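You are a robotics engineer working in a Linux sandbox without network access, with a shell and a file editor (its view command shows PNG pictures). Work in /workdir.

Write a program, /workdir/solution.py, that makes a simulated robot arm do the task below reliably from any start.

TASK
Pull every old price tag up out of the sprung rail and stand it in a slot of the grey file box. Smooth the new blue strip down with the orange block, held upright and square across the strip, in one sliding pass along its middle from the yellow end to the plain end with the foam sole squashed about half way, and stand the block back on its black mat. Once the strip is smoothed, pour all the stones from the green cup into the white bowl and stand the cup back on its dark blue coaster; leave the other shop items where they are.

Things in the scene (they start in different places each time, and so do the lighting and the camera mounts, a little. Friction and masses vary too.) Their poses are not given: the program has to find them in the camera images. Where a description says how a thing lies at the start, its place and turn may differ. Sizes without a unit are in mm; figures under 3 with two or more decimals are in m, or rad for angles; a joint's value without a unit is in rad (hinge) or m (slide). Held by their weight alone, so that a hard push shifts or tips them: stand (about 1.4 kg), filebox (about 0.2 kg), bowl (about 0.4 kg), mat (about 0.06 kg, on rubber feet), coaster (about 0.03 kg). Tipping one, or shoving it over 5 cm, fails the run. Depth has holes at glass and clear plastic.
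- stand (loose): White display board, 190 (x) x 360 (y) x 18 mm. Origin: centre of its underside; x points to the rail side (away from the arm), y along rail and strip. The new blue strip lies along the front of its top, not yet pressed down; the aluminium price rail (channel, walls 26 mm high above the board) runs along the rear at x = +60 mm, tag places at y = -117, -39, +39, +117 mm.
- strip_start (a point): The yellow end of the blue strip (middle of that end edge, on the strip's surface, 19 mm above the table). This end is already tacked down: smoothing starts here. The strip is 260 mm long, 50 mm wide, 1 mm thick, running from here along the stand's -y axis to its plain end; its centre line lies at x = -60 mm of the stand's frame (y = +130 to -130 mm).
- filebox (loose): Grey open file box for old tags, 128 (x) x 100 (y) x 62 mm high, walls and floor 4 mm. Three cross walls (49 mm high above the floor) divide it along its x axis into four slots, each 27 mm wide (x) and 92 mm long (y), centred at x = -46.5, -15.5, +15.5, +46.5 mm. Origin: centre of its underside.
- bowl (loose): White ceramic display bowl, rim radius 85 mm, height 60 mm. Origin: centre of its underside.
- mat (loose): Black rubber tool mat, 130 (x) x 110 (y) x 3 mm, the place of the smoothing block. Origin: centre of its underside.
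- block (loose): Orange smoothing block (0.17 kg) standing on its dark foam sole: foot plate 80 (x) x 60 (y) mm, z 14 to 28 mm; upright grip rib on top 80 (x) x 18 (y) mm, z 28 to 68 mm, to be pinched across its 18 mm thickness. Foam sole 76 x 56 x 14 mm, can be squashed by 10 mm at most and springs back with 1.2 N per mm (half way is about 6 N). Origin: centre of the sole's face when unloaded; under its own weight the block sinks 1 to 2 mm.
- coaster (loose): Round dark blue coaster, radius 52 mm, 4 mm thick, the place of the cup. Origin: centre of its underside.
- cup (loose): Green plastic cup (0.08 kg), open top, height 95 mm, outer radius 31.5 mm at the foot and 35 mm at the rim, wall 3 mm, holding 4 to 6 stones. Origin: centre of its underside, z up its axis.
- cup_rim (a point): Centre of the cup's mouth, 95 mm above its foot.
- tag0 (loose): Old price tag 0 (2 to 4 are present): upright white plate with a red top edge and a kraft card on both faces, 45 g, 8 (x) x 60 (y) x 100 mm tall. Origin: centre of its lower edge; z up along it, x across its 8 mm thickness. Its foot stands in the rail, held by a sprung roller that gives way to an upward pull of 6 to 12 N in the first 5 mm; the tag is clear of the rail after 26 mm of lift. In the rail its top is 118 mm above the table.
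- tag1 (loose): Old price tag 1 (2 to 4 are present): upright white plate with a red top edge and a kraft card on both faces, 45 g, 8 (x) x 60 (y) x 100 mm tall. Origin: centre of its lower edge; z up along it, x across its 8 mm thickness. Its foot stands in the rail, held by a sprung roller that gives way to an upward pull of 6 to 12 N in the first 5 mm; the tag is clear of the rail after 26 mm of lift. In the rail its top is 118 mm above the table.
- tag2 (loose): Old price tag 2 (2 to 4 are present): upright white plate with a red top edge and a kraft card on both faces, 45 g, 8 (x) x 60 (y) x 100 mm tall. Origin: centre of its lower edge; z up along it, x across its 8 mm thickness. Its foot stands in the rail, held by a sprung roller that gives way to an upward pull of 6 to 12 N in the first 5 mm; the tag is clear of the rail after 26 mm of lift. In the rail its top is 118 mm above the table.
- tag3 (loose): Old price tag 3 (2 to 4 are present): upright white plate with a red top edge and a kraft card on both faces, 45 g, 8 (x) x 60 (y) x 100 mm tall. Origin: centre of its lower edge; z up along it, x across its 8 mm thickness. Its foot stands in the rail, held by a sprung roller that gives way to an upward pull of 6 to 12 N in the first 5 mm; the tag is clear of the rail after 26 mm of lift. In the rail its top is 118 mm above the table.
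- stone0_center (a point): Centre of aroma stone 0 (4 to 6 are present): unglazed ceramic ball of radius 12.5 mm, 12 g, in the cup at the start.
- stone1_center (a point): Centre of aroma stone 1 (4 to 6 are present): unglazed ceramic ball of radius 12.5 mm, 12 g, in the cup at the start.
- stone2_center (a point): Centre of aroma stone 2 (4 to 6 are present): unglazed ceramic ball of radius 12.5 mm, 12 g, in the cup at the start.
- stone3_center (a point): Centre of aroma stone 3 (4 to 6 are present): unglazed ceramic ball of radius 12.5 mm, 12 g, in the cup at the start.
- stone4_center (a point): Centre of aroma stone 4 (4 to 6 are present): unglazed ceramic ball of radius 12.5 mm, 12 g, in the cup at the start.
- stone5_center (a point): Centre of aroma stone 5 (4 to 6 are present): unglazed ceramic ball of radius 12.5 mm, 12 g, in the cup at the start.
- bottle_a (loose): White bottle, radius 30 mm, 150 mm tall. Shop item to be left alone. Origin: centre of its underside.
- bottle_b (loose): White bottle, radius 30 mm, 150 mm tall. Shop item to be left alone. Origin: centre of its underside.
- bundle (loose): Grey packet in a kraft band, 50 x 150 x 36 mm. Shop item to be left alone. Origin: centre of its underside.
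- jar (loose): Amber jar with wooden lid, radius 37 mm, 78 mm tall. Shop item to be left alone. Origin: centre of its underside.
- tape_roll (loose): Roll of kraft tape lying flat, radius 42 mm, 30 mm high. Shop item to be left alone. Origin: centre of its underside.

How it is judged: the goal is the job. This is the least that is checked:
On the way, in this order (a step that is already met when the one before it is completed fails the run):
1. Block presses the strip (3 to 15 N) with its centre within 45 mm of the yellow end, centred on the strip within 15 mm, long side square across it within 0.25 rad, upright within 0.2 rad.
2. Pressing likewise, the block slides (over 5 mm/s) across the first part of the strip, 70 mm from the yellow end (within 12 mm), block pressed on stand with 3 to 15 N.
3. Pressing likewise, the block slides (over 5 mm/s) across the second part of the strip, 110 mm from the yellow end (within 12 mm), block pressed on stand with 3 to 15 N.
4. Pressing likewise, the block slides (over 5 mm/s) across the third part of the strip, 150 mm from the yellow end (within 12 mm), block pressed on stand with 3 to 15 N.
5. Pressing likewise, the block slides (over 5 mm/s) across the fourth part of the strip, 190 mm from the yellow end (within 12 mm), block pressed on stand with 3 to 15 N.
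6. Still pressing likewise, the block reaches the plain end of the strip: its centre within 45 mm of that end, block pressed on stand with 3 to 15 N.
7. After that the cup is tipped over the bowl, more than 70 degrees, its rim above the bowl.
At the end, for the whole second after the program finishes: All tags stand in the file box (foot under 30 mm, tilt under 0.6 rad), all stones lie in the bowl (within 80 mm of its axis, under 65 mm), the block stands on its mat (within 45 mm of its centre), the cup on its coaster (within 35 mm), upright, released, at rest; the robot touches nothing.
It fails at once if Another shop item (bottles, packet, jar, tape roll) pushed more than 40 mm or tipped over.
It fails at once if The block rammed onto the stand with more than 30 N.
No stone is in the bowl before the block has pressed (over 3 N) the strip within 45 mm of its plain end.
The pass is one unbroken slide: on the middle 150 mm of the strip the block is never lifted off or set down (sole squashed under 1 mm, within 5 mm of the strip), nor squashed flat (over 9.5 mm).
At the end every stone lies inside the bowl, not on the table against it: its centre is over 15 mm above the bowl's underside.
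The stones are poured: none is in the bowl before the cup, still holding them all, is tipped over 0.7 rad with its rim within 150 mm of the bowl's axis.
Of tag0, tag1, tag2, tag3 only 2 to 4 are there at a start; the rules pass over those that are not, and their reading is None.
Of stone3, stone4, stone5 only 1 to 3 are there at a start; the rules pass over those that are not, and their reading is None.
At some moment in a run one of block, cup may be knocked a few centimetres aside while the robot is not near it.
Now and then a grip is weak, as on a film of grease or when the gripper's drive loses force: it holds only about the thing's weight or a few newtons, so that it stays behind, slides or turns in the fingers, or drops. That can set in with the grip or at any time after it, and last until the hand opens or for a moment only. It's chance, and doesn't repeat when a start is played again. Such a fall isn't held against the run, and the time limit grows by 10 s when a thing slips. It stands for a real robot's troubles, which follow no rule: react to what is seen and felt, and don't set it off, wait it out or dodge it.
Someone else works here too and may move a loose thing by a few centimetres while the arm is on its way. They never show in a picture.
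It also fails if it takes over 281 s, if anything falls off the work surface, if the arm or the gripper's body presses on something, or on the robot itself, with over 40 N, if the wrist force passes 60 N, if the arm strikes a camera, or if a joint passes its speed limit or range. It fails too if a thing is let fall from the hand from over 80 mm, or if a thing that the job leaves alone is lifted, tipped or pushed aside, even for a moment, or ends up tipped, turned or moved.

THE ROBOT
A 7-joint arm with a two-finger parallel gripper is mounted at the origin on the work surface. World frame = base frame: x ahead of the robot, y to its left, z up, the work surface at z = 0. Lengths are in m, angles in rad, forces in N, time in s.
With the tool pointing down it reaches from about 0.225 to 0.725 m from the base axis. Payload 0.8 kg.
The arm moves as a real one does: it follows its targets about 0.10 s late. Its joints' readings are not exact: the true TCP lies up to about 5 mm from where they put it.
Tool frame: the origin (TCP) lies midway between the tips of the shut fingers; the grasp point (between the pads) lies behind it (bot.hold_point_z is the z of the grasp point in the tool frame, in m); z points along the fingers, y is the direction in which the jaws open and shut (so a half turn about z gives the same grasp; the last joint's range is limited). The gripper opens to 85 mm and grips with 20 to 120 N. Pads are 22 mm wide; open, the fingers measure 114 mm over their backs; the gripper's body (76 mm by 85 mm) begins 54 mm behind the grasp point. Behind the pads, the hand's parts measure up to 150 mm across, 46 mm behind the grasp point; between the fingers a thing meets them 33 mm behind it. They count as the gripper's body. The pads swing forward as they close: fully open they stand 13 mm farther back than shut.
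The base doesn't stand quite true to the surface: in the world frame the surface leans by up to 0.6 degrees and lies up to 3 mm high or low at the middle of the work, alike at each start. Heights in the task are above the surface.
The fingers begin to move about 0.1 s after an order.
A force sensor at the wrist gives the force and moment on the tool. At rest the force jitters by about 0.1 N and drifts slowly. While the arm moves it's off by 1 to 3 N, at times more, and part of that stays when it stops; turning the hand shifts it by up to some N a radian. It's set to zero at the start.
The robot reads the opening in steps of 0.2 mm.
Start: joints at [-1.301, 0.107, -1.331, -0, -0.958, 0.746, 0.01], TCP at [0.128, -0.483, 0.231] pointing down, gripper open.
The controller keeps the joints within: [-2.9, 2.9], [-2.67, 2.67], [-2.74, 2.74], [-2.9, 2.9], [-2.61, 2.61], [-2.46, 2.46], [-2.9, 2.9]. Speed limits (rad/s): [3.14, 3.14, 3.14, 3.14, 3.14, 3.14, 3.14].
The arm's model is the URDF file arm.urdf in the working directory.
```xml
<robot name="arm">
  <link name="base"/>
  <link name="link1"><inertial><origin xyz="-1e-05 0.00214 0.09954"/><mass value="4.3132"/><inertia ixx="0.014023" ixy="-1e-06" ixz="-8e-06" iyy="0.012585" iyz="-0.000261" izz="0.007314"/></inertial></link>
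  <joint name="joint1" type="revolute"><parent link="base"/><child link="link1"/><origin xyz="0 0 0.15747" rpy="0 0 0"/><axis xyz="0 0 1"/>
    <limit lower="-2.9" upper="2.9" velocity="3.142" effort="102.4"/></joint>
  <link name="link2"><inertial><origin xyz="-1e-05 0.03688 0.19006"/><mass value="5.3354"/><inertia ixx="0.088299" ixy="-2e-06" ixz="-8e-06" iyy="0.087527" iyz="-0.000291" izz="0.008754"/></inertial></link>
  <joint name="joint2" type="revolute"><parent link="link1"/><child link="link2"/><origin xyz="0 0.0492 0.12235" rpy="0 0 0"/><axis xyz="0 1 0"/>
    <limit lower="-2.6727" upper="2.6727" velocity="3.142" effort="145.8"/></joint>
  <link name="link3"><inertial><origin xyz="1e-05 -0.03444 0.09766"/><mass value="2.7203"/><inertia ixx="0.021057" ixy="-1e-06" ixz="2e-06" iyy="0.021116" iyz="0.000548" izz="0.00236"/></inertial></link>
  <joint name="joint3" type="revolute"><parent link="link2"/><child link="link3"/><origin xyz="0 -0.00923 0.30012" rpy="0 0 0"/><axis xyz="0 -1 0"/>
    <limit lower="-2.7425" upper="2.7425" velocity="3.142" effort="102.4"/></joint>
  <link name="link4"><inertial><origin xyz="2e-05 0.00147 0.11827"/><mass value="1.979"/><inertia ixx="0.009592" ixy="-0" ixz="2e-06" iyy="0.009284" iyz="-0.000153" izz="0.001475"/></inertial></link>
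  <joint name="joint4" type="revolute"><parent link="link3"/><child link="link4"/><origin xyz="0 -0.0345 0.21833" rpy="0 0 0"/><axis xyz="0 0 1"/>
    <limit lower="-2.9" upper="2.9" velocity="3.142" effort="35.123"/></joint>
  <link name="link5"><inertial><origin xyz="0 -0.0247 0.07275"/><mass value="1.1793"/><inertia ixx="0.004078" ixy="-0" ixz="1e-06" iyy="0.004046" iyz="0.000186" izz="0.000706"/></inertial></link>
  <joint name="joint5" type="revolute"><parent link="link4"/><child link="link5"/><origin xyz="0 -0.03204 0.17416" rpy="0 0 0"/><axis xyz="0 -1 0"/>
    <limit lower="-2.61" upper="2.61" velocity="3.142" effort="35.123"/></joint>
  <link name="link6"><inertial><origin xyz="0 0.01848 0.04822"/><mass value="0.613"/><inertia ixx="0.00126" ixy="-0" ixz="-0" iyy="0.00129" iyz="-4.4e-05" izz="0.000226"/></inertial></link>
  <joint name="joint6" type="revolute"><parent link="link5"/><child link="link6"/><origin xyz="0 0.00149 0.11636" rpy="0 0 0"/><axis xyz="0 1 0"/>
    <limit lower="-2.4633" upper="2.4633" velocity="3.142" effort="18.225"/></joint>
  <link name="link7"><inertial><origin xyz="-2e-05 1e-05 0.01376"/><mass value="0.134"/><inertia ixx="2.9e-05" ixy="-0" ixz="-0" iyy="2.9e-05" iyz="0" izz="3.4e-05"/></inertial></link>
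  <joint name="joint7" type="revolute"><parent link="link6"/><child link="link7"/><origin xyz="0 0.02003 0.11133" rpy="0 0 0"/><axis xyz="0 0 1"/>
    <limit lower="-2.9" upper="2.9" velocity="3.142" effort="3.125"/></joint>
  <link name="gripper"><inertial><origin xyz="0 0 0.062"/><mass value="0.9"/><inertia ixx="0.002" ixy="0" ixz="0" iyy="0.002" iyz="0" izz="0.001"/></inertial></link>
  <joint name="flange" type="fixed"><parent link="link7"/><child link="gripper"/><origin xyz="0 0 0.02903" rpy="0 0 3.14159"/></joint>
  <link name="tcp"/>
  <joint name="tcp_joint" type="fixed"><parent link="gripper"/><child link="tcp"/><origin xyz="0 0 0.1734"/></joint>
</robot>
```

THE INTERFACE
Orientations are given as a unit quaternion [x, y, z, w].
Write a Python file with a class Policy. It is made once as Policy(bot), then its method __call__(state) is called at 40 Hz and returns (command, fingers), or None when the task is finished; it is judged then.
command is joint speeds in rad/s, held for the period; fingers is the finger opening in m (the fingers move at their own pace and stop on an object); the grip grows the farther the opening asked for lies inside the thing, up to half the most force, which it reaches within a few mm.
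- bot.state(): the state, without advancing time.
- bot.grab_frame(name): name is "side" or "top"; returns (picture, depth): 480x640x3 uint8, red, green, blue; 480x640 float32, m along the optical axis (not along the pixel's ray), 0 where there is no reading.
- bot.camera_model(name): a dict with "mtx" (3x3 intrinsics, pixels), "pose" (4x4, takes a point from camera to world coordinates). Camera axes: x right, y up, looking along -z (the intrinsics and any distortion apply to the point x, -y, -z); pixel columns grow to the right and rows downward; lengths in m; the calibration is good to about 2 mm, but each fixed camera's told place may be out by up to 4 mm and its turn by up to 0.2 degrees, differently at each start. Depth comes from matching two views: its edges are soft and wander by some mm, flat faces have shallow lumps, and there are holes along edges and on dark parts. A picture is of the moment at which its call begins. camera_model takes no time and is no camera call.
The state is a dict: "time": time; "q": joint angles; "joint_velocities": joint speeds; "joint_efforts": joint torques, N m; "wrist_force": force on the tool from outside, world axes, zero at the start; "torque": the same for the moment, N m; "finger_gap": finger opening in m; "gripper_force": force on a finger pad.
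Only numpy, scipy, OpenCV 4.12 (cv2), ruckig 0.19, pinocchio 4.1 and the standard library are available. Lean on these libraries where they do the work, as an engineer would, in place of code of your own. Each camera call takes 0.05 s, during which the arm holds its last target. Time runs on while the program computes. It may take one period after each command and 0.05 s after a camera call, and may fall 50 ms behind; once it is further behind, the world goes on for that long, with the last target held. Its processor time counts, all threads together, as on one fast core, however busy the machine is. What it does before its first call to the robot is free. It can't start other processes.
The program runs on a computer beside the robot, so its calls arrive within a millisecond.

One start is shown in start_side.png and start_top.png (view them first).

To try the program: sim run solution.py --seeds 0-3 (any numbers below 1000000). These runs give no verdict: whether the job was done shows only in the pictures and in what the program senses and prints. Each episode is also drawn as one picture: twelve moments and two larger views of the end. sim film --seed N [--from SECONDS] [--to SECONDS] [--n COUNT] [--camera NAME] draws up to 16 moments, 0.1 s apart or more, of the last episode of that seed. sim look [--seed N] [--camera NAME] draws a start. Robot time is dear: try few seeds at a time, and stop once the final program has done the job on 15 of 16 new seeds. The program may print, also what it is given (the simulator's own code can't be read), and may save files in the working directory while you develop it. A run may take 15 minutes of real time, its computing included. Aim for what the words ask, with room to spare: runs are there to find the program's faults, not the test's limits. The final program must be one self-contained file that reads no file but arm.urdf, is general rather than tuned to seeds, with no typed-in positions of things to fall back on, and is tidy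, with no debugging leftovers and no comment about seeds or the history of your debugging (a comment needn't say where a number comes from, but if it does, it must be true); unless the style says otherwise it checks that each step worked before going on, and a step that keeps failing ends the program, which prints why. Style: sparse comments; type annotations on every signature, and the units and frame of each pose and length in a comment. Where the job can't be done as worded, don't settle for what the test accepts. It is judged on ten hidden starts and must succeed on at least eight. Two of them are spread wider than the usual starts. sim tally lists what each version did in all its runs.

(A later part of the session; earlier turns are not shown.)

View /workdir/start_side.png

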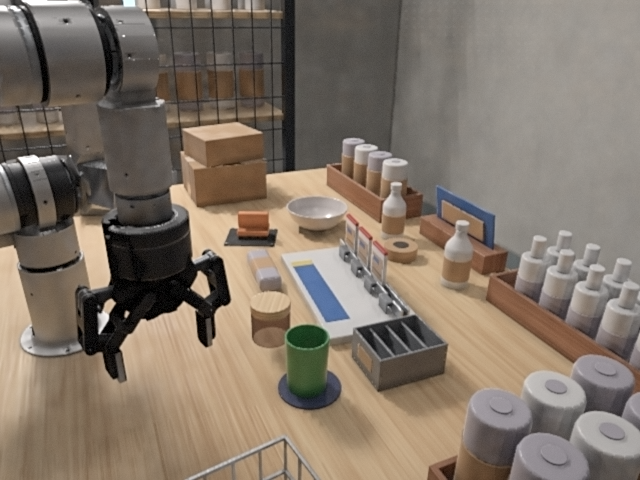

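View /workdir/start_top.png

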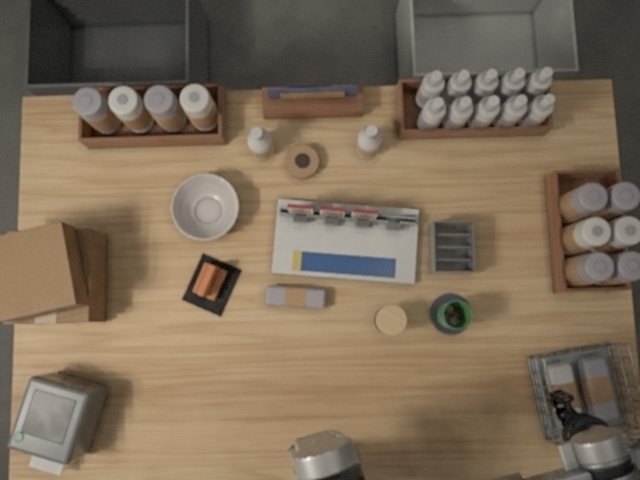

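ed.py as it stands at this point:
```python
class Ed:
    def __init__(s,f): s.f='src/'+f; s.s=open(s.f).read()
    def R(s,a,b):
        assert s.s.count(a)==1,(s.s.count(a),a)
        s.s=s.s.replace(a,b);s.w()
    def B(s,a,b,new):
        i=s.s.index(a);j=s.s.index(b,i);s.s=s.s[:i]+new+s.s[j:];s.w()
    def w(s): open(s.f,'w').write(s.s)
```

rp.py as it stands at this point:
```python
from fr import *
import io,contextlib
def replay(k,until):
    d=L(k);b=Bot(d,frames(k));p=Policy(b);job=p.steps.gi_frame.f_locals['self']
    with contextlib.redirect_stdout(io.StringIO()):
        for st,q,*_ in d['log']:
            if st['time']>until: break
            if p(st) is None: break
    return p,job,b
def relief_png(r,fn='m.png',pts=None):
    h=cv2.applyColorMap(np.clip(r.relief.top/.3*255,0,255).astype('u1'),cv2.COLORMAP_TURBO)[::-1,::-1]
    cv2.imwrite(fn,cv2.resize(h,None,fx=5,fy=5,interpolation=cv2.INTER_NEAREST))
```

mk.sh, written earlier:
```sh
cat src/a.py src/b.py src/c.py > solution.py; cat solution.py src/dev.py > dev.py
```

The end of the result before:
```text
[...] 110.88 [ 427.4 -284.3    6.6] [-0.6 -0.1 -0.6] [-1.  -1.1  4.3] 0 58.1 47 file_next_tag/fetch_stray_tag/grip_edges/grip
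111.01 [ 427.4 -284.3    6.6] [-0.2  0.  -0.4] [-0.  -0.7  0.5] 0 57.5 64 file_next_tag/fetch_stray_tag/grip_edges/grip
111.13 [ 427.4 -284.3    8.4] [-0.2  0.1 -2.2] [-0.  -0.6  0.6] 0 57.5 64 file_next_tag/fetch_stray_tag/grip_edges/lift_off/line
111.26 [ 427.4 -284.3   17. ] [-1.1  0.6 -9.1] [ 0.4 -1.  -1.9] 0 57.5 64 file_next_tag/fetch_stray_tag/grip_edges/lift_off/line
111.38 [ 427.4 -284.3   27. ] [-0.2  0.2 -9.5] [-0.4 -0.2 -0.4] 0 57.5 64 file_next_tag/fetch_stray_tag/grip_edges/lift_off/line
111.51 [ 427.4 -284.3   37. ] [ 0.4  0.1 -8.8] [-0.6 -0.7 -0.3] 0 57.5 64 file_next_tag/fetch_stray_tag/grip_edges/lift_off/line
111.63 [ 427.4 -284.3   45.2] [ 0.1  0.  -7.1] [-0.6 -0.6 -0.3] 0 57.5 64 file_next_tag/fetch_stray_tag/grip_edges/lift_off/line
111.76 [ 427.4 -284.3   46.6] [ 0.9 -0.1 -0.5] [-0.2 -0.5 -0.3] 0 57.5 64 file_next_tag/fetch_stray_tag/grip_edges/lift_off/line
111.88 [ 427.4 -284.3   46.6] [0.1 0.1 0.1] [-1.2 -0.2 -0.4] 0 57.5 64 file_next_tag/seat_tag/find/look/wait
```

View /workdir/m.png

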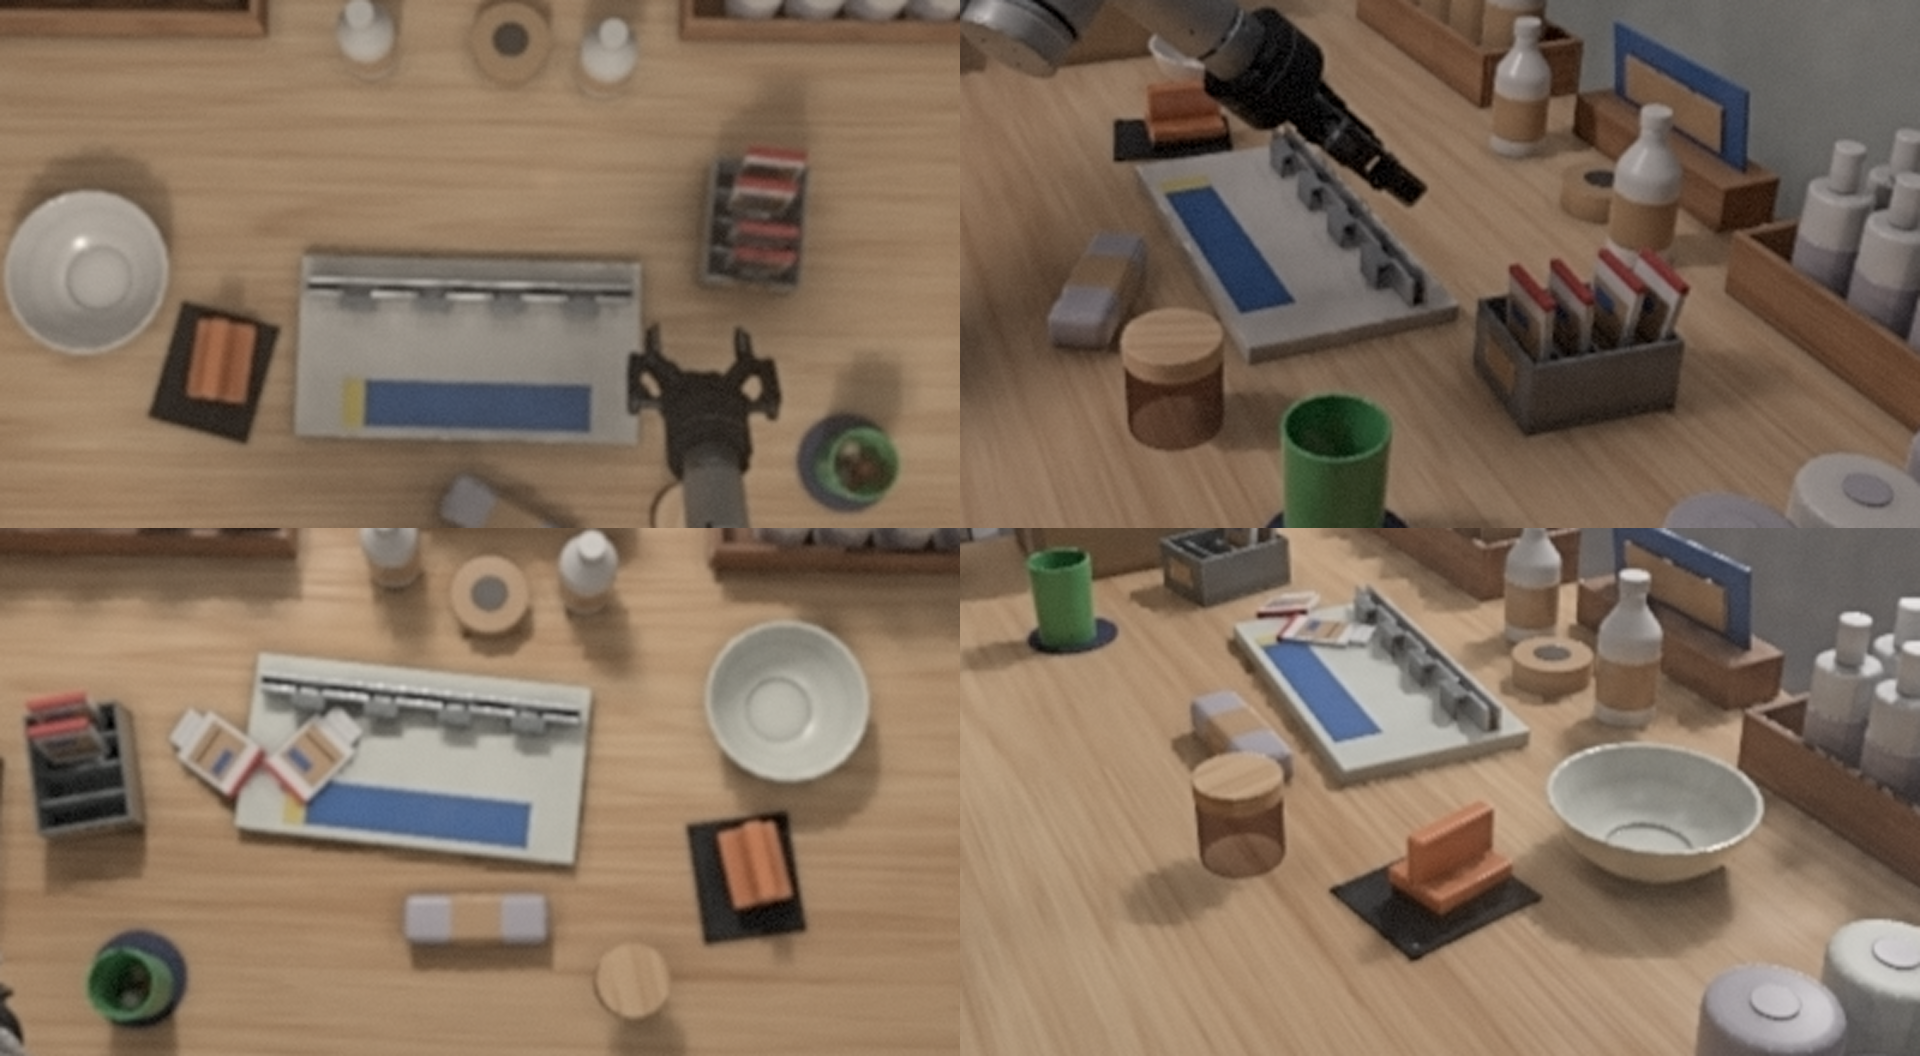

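```bash
cd /workdir; python3 - <<'E'
from ed import Ed
c=Ed('c.py')
c.R("(advance + 0.007) * normal)) @ grasp, 0.02, 2.5)","(advance + 0.014) * normal)) @ grasp, 0.02, 2.0)")
E
sh mk.sh; rm logs/*17992273* logs/*17992264*; time sim run dev.py --seeds 6-13
```

```text
seed 6: ran (166.39 s, 1.94 s of it while the program computed)
  peaks (forces smoothed over 0.04 s; joint_speed as a share of its limit): {'wrist_N': 7.17, 'joint_speed': 0.49}; upsets: ['block knocked at 20.4 s']
  printed:
    seat [ 0.0006 -0.0003 -0.0002] [-0.0051  0.0002  0.0005] 0
    seat [ 0.0006 -0.0002 -0.0005] [-0.0051  0.0002  0.0005] 1
    46.3 s, filing the tags: the grip on the tag weakened.
    seat [ 0.0005 -0.0003 -0.0009] [-0.005   0.0002  0.0005] 2
    72.5 s, filing the tags: the grip on the tag weakened.
    seat [ 0.0003 -0.0002 -0.0011] [-0.0048  0.0002  0.0005] 3
    filed 4 of 4
    block touch 0.003632641493714006 [-0.0054 -0.0057  0.0006]
    set down [ 0.0004  0.0001 -0.0037]
    press 6.209262209176378 [ 0.001  -0.0003  0.0071] 113.6083
    pass 5.16801576447069 6.462592753693037 -0.00017299030064051325
    set down [ 0.0002  0.0001 -0.0014]
    block left 0.0010902705096788277
    lift slip -0.04169088338525614 -0.00223844603807168
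    turn 0.011
    turn 0.016
    turn -0.057
    set down [0.0002 0.0001 0.0008]
    cup left 0.0033748349668754262 [-0.7074  0.7068] 0.004216619814676747
    Done: the tags are filed, the strip is smoothed and the stones are poured.
    log logs/1799227994_28649 135 frames 67 of 366 s real
seed 7: ran (143.79 s, 1.79 s of it while the program computed)
  peaks (forces smoothed over 0.04 s; joint_speed as a share of its limit): {'wrist_N': 6.91, 'joint_speed': 0.44}; upsets: ['block knocked at 31.2 s']
  printed:
    seat [ 0.0005  0.0005 -0.0001] [-0.0025  0.0002 -0.0011] 0
    seat [0.0002 0.0002 0.0004] [-0.0025  0.0002 -0.0011] 1
    seat [0.0005 0.0004 0.0006] [-0.0025  0.0002 -0.0011] 2
    seat [0.0003 0.0002 0.0008] [-0.0025  0.0002 -0.0011] 3
    filed 4 of 4
    block touch 0.0005615614850858278 [-0.0021 -0.0015 -0.001 ]
    set down [ 0.0006  0.0003 -0.003 ]
    press 6.099046788221865 [ 0.0013 -0.0006  0.0063] 93.6417
    pass 5.501479203177607 6.917158599498996 0.00014849684161153103
    set down [ 0.0002 -0.0001 -0.002 ]
    block left 0.0008351872776901542
    lift slip -0.018371396849784227 -0.0053571152286929526
    turn -0.001
    turn 0.01
    turn -0.022
    set down [ 0.0003 -0.0002  0.0009]
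    cup left -0.002714612271397795 [0.7078 0.7064] 0.0035421717374878245
    Done: the tags are filed, the strip is smoothed and the stones are poured.
    log logs/1799227994_28652 121 frames 63 of 308 s real
seed 8: ran (114.75 s, 1.8 s of it while the program computed)
  peaks (forces smoothed over 0.04 s; joint_speed as a share of its limit): {'wrist_N': 7.18, 'joint_speed': 0.42}; upsets: ['cup knocked at 16.1 s', 'bowl was moved 16 mm at 47.2 s']
  printed:
    seat [0.0003 0.0003 0.0001] [-0.0001 -0.      0.0013] 0
    seat [ 0.0003  0.0002 -0.0003] [-0.0026 -0.0002  0.0013] 1
    filed 2 of 2
    block touch 0.0008576922863071657 [-0.0021 -0.0018  0.0013]
    set down [ 0.0006  0.0004 -0.0038]
    press 5.652997383298863 [ 0.0014 -0.0006  0.0063] 64.5333
    pass 5.618169565072559 6.76769113320528 3.4652143964192956e-05
    set down [ 0.0003 -0.0002 -0.0017]
    block left -0.0018659889988225362
    lift slip -0.003979605138490524 -0.005422146053076729
    turn -0.017
    turn -0.006
    turn 0.003
    set down [ 0.0002 -0.0001  0.0007]
    cup left 0.002002769325937372 [0.924  0.3823] 0.0021425606573083544
    Done: the tags are filed, the strip is smoothed and the stones are poured.
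    log logs/1799227994_28654 97 frames 50 of 250 s real
seed 9: ran (146.06 s, 2.38 s of it while the program computed)
  peaks (forces smoothed over 0.04 s; joint_speed as a share of its limit): {'wrist_N': 7.62, 'joint_speed': 0.44}; upsets: ['cup knocked at 40.5 s', 'bowl was moved 22 mm at 100.9 s']
  printed:
    seat [ 0.0003 -0.0002 -0.0003] [ 0.0002  0.     -0.0015] 0
    seat [ 0.0002 -0.0003 -0.0003] [ 0.0004  0.     -0.0015] 1
    seat [ 0.0005 -0.0006 -0.0005] [ 0.0031  0.0002 -0.0015] 2
    filed 3 of 3
    block touch -2.0853678192461755e-05 [ 0.0029  0.0009 -0.0015]
    set down [ 0.0006  0.0001 -0.0034]
    press 5.910399809938148 [ 0.0014 -0.0001  0.0059] 75.3833
    pass 5.789187278572519 7.023053420600186 0.00012769970909783993
    set down [ 0.0002 -0.0001 -0.0021]
    block left -2.7222146148306478e-05
    lift slip -0.022615683628059085 -0.004454821988456072
    101.7 s, pouring the stones: the bowl has been moved.
    turn -0.057
    turn -0.094
    turn -0.004
    turn 0.031
    set down [ 0.0004 -0.0001  0.0009]
    cup left 0.0007593092519031887 [0.7079 0.7063] 0.0014480351584938832
    lift slip 0.04534166475355441 -0.0019679607280135344
    turn -0.002
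    set down [-0.      0.0001  0.0015]
    Done: the tags are filed, the strip is smoothed and the stones are poured.
    log logs/1799227994_28653 133 frames 74 of 332 s real
seed 10: ran (138.47 s, 1.43 s of it while the program computed)
  peaks (forces smoothed over 0.04 s; joint_speed as a share of its limit): {'wrist_N': 7.27, 'joint_speed': 0.45}; upsets: ['block knocked at 16.8 s']
  printed:
    seat [ 0.0005 -0.      0.0008] [-0.0042  0.0005 -0.0032] 0
    seat [0.0002 0.     0.0011] [-0.0041  0.0004 -0.0032] 1
    47.7 s, filing the tags: the grip on the tag is weak.
    seat [ 0.0002 -0.0001  0.0011] [-0.0024  0.0003 -0.0032] 2
    filed 3 of 3
    block touch 0.0014425785610107447 [-0.0033  0.0017 -0.0032]
    set down [0.0002 0.0002 0.0019]
    reseat
    press 5.4314153535341685 [ 0.0011 -0.0005  0.0065] 89.6083
    pass 5.991033364907313 6.863420033799809 0.0002942607260784371
    set down [ 0.0002 -0.0002 -0.0013]
    block left 0.00037309935055411764
    lift slip 0.041142472965585646 -0.0025200018046711843
    turn -0.015
    turn -0.024
    turn -0.043
    set down [-0.0002  0.0003  0.0014]
    cup left 0.0021658612346810977 [-0.7066 -0.7076] 0.003473999787211252
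    Done: the tags are filed, the strip is smoothed and the stones are poured.
    log logs/1799228249_11432 116 frames 59 of 300 s real
seed 11: ran (142.67 s, 1.69 s of it while the program computed)
  peaks (forces smoothed over 0.04 s; joint_speed as a share of its limit): {'wrist_N': 7.25, 'joint_speed': 0.48}; upsets: ['cup knocked at 24.0 s']
  printed:
    seat [-0.0001 -0.0001  0.0003] [-0.0044  0.0006 -0.0011] 0
    seat [0.0003 0.0001 0.0004] [-0.0086  0.0011 -0.0011] 1
    seat [0.0003 0.0002 0.0004] [-0.0086  0.0011 -0.0011] 2
    seat [0.0007 0.0003 0.0003] [-0.0086  0.0011 -0.0011] 3
    filed 4 of 4
    block touch 0.0036439040773900457 [-0.0083 -0.0006 -0.0011]
    set down [ 0.0006  0.0001 -0.0032]
    press 5.900167033309108 [ 0.0014 -0.0004  0.0057] 93.4667
    pass 5.656666052756222 6.773611971908228 3.604026260188184e-05
    set down [ 0.0002  0.0002 -0.0009]
    block left 0.0033465356574944607
    lift slip 0.04762812091003305 -0.004594358322833634
    turn -0.007
    turn -0.02
    turn 0.037
    set down [-0.0001 -0.0002  0.    ]
    cup left -0.00324038203400525 [ 0.7066 -0.7076] 0.003525092327010204
    Done: the tags are filed, the strip is smoothed and the stones are poured.
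    log logs/1799228308_16040 121 frames 80 of 324 s real
seed 12: ran (106.53 s, 1.61 s of it while the program computed)
  peaks (forces smoothed over 0.04 s; joint_speed as a share of its limit): {'wrist_N': 8.31, 'joint_speed': 0.43}; upsets: ['block knocked at 15.7 s']
  printed:
    seat [ 0.0005 -0.0002  0.0013] [-0.      0.      0.0009] 0
    seat [ 0.0002 -0.0002  0.0012] [-0.0002  0.      0.0009] 1
    filed 2 of 2
    block touch 0.0022528122756412527 [-0.0008  0.0019  0.0009]
    set down [ 0.0007  0.0003 -0.0047]
    press 5.835248157792194 [ 0.0016 -0.0007  0.0074] 59.7083
    pass 5.85769578608408 6.808374291902643 0.000190270888929765
    set down [ 0.0002 -0.0001 -0.0015]
    block left -0.0018328485064505588
    lift slip -0.025077335753664737 -0.006231109732499649
    turn 0.0
    turn 0.029
    turn -0.021
    set down [-0.0001  0.0002 -0.0019]
    cup left 0.0018650870706680123 [-0.7069 -0.7073] 0.004102657614064607
    Done: the tags are filed, the strip is smoothed and the stones are poured.
    log logs/1799228331_17570 97 frames 50 of 228 s real
seed 13: ran (123.8 s, 1.72 s of it while the program computed)
  peaks (forces smoothed over 0.04 s; joint_speed as a share of its limit): {'wrist_N': 6.18, 'joint_speed': 0.45}; upsets: ['bowl was moved 32 mm at 3.9 s', 'block knocked at 50.0 s']
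  printed:
    seat [0.0005 0.0004 0.0005] [-0.      0.      0.0012] 0
    seat [0.0006 0.0004 0.0005] [-0.      0.      0.0012] 1
    seat [0.0006 0.0003 0.0006] [-0.      0.      0.0012] 2
    filed 3 of 3
    block touch 0.004730301142063572 [ 0.0018 -0.002   0.0012]
    set down [ 0.0004  0.0002 -0.0032]
    press 6.1584988274796615 [ 0.0011 -0.0006  0.0067] 77.525
    pass 5.710838488863044 6.717561138817874 8.188999462316415e-05
    set down [ 0.0002  0.0002 -0.0021]
    block left 0.000904107210528766
    lift slip -0.056862157302700854 0.002091141374529826
    turn 0.017
    turn 0.013
    turn -0.04
    set down [0.0001 0.     0.0002]
    cup left 0.005830915634441135 [-0.7073  0.7068] 0.006254646512000244
    Done: the tags are filed, the strip is smoothed and the stones are poured.
    log logs/1799228366_20601 109 frames 61 of 257 s real
seed 6 drawn, picture: /workdir/pics/film_57_6.png
seed 7 drawn, picture: /workdir/pics/film_57_7.png
seed 8 drawn, picture: /workdir/pics/film_57_8.png
seed 9 drawn, picture: /workdir/pics/film_57_9.png
seed 10 drawn, picture: /workdir/pics/film_57_10.png
seed 11 drawn, picture: /workdir/pics/film_57_11.png
seed 12 drawn, picture: /workdir/pics/film_57_12.png
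seed 13 drawn, picture: /workdir/pics/film_57_13.png
8 run

real	10m49.750s
user	0m0.022s
sys	0m0.014s
```

```bash
cd /workdir; cat > ends.py <<'E'
import cv2,sys,numpy as np
ims=[cv2.resize(cv2.imread(f)[675+150:675+340,100:500],None,fx=2.4,fy=2.4,interpolation=cv2.INTER_CUBIC) for f in sys.argv[1:]]
for i,f in zip(ims,sys.argv[1:]): cv2.putText(i,f.split('_')[-1][:-4],(5,25),0,.9,(0,0,255),2)
if len(ims)%2: ims.append(ims[0]*0)
cv2.imwrite('m.png',np.vstack([np.hstack(ims[i:i+2]) for i in range(0,len(ims),2)]))
E
python3 ends.py pics/film_57_{6,7,8,9,10,11,12,13}.png; python3 - <<'E'
from rp import *
o=View.locate;rows=[]
def spy(s,sh,near=None):
    p=o(s,sh,near)
    if sh in(COASTER,) if False else sh.name=='coaster':
        print(None if p is None else p[:2,3],near[:2,3],s._search(sh,*s.masks(sh),near)[1],file=sys.stderr)
        own,h=s.masks(sh);im=np.uint8(np.clip(np.dstack([s.light*np.exp(s.red),s.light,s.light*np.exp(s.blue)]),0,255))
        rows.append(np.vstack([crop(im,s.camera,near[:3,3]),crop(np.uint8(np.dstack([own,h,h])*255),s.camera,near[:3,3])]))
    return p
View.locate=spy
replay('28653',999);cv2.imwrite('m2.png',np.hstack(rows))
E
```

View /workdir/m.png

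View /workdir/m2.png

```text
None [0.3612 0.367 ] 0.17227184772491455
[0.3585 0.3583] [0.3612 0.367 ] 0.37564414739608765
[0.3599 0.329 ] [0.3585 0.3583] 0.29753464460372925
[0.3553 0.3588] [0.3599 0.329 ] 0.5133137106895447
None [0.3553 0.3588] 0.3028222620487213
```

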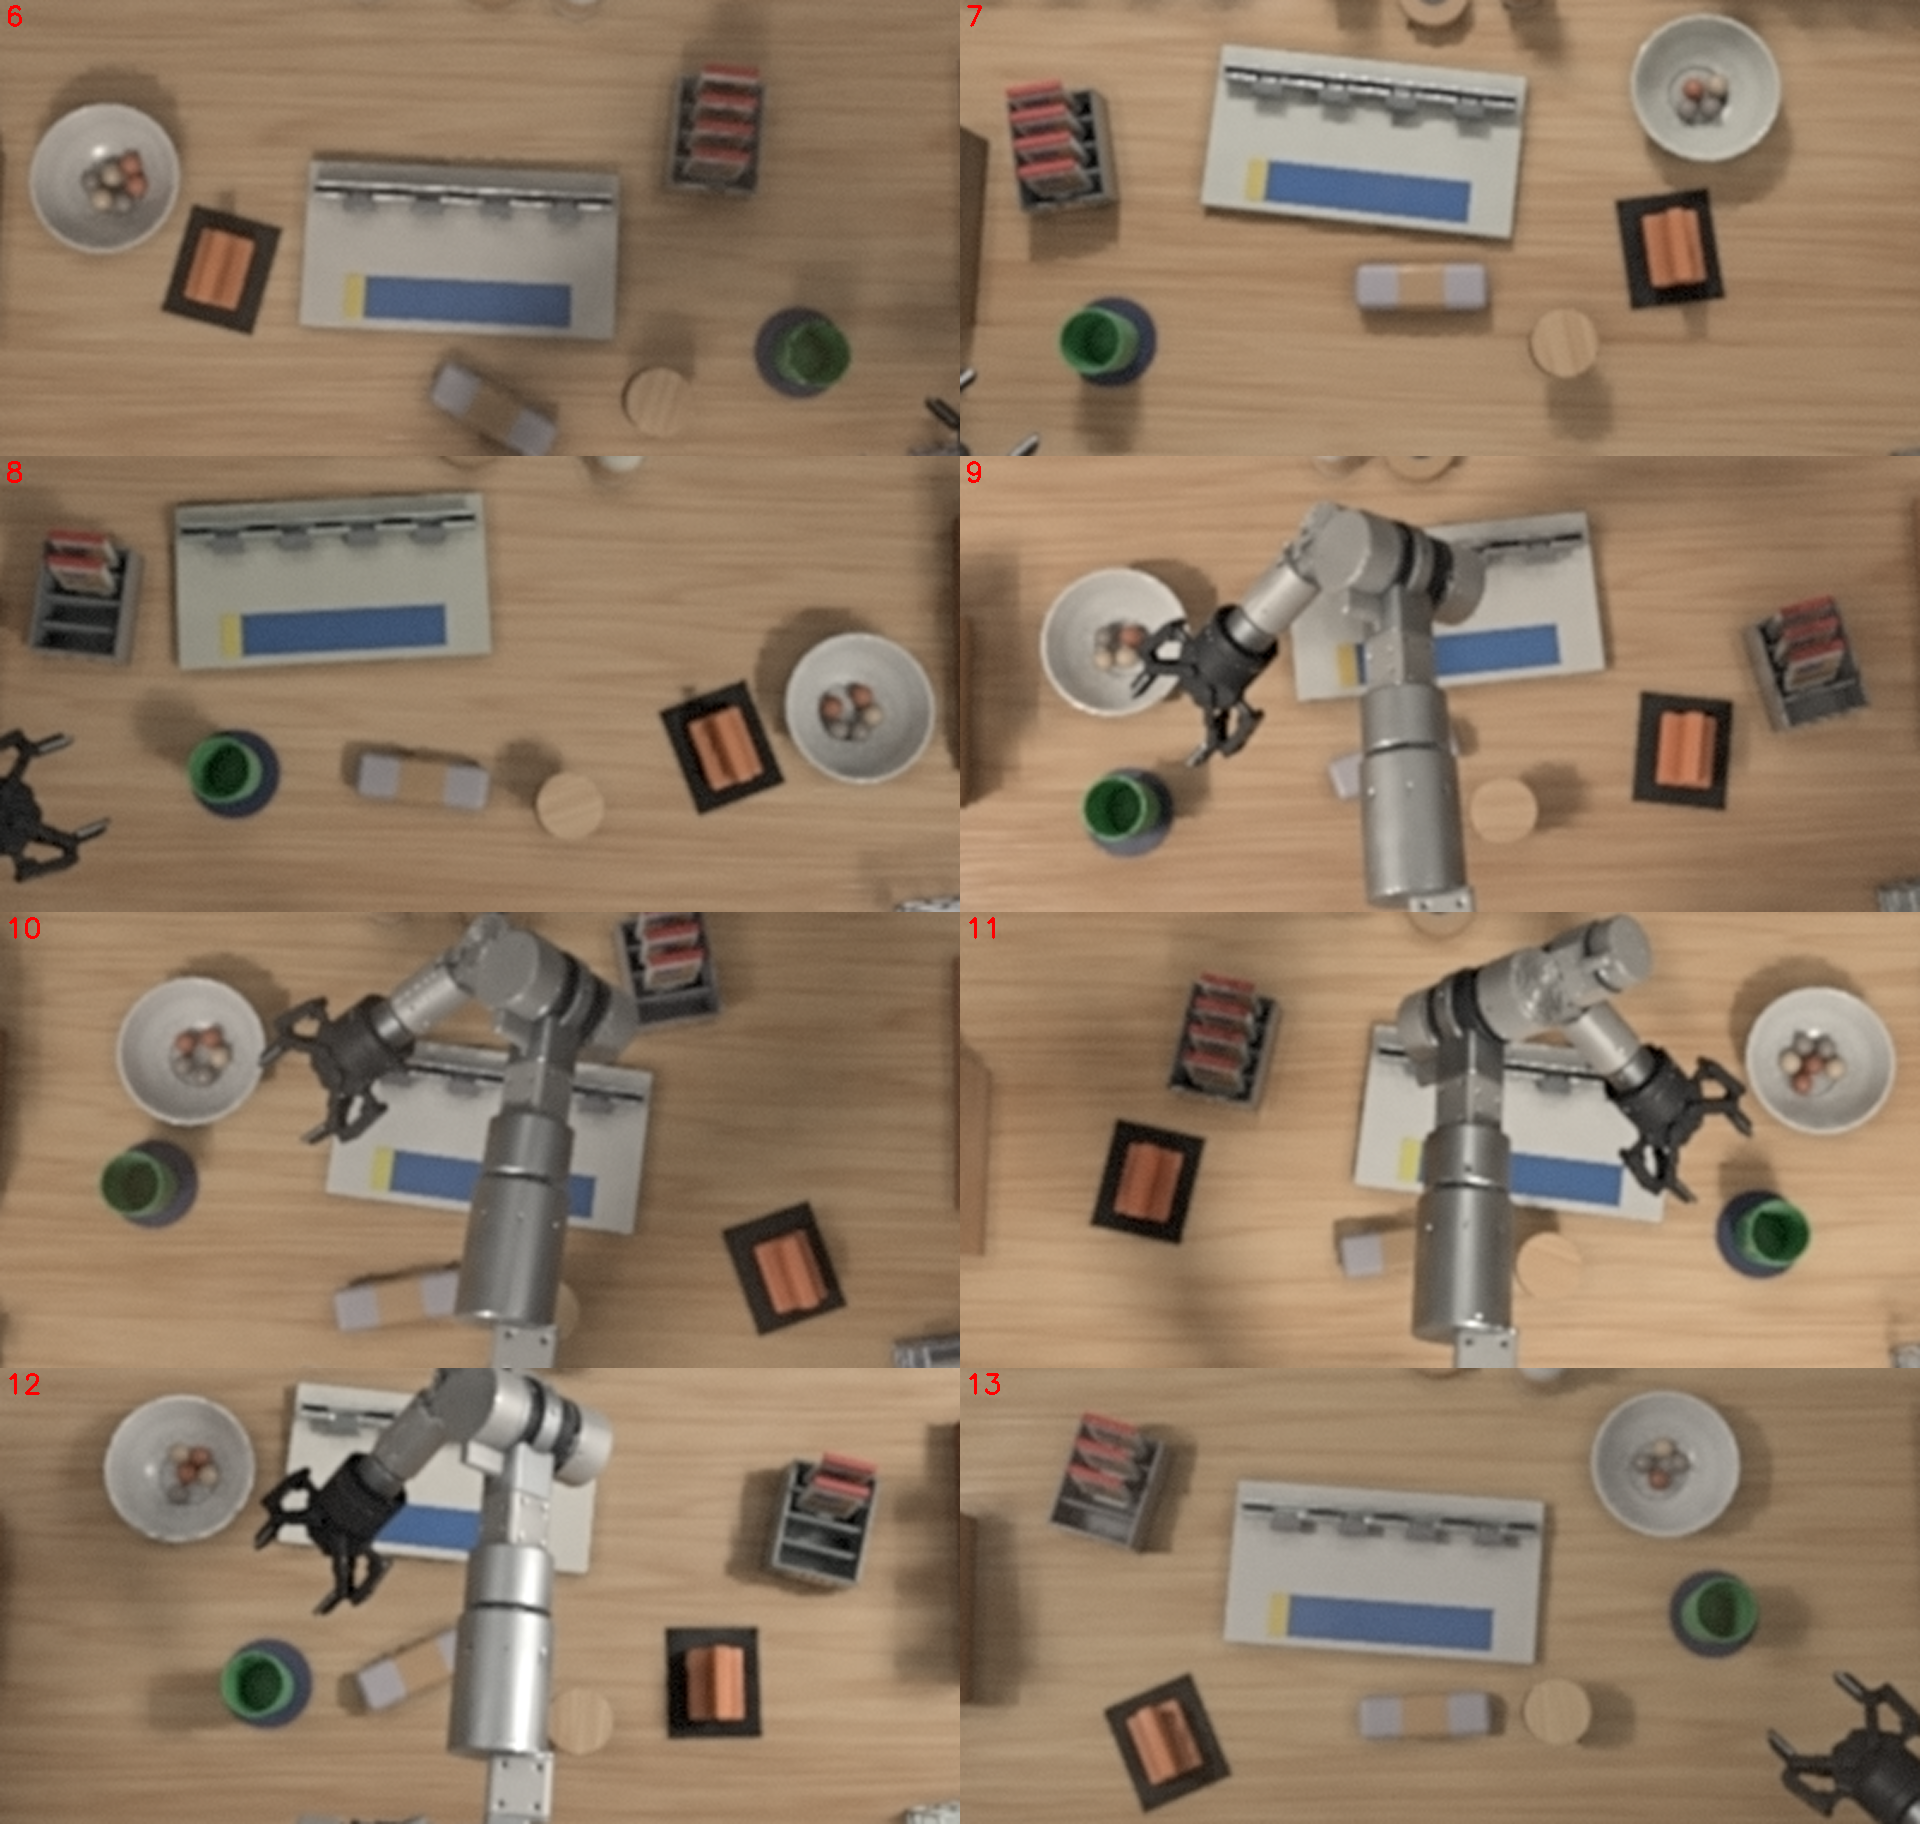

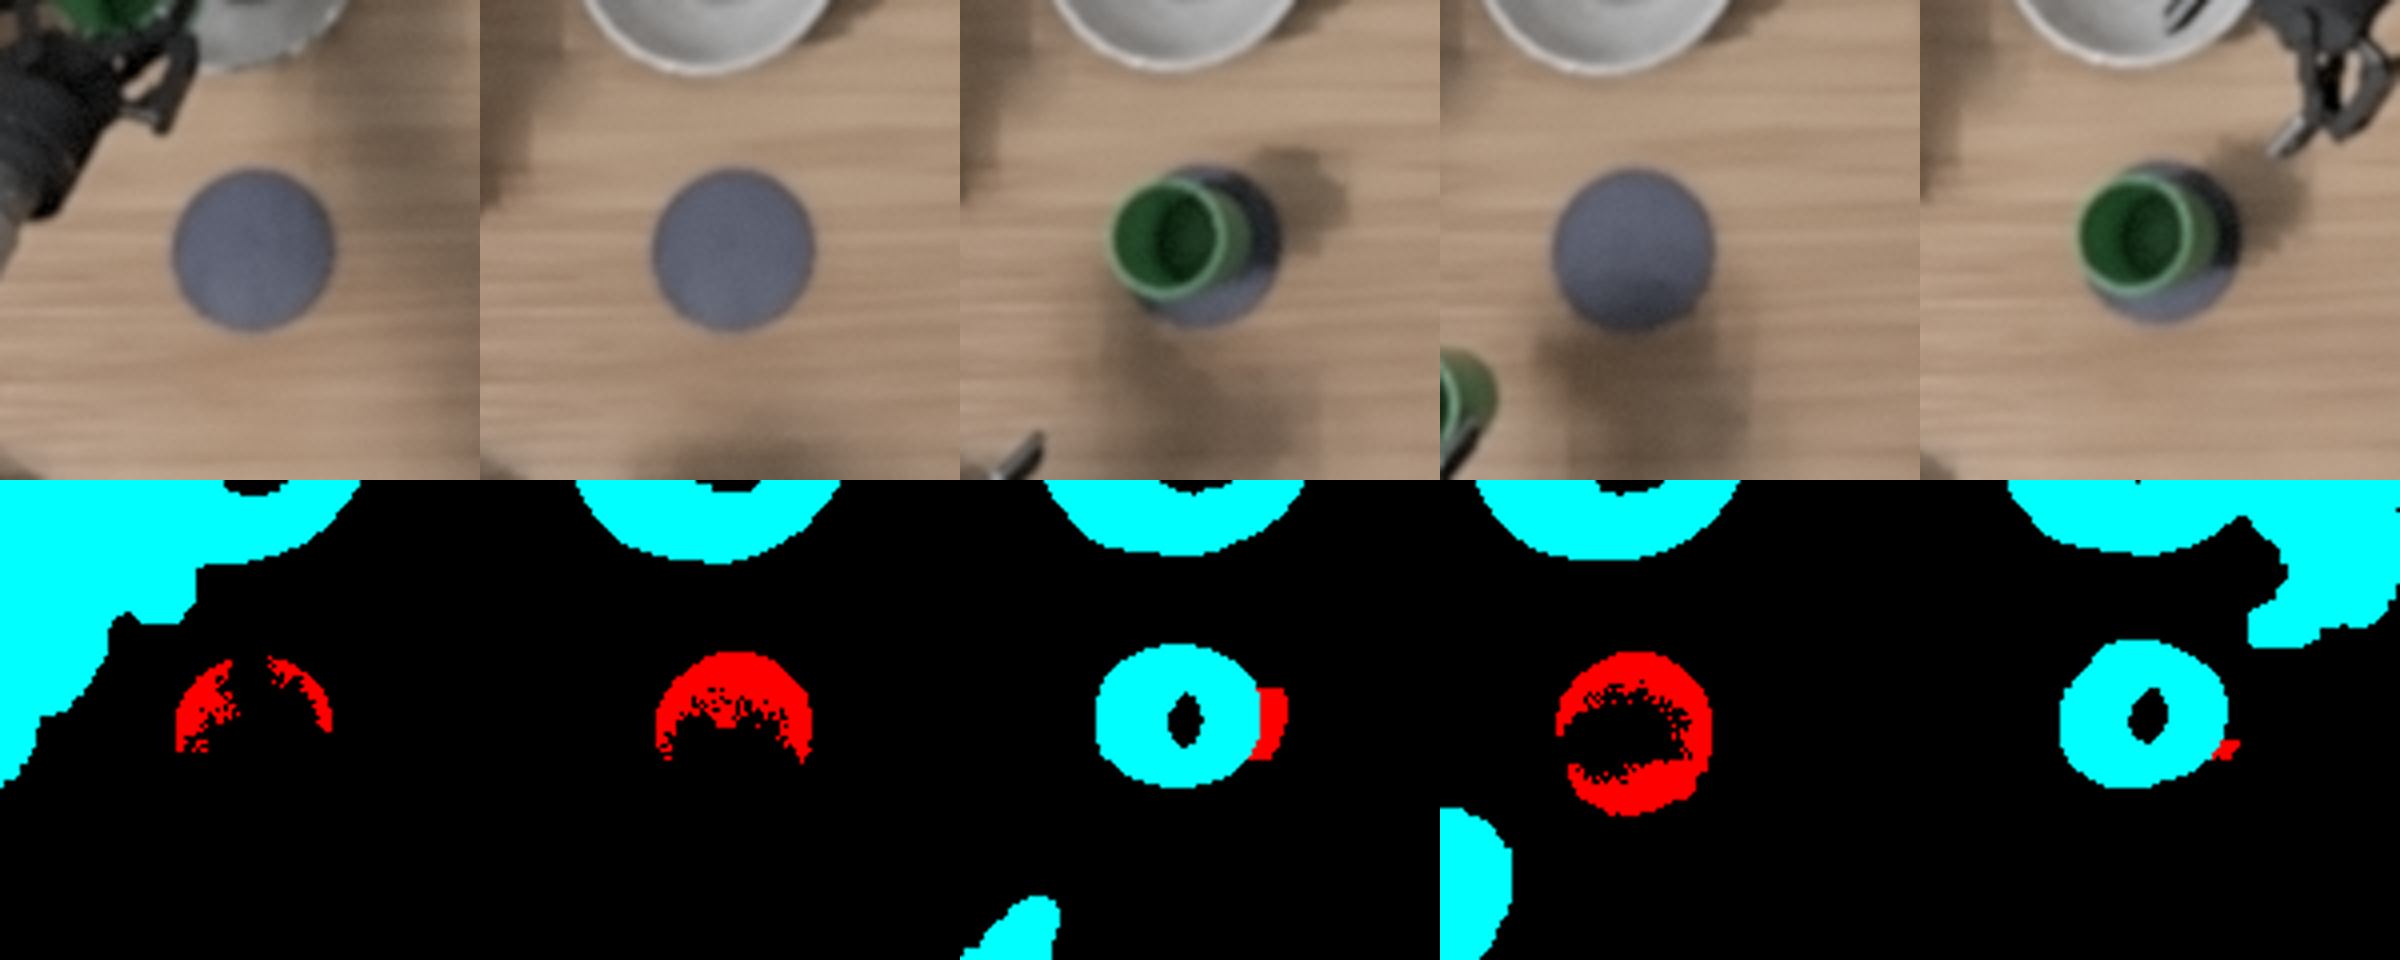

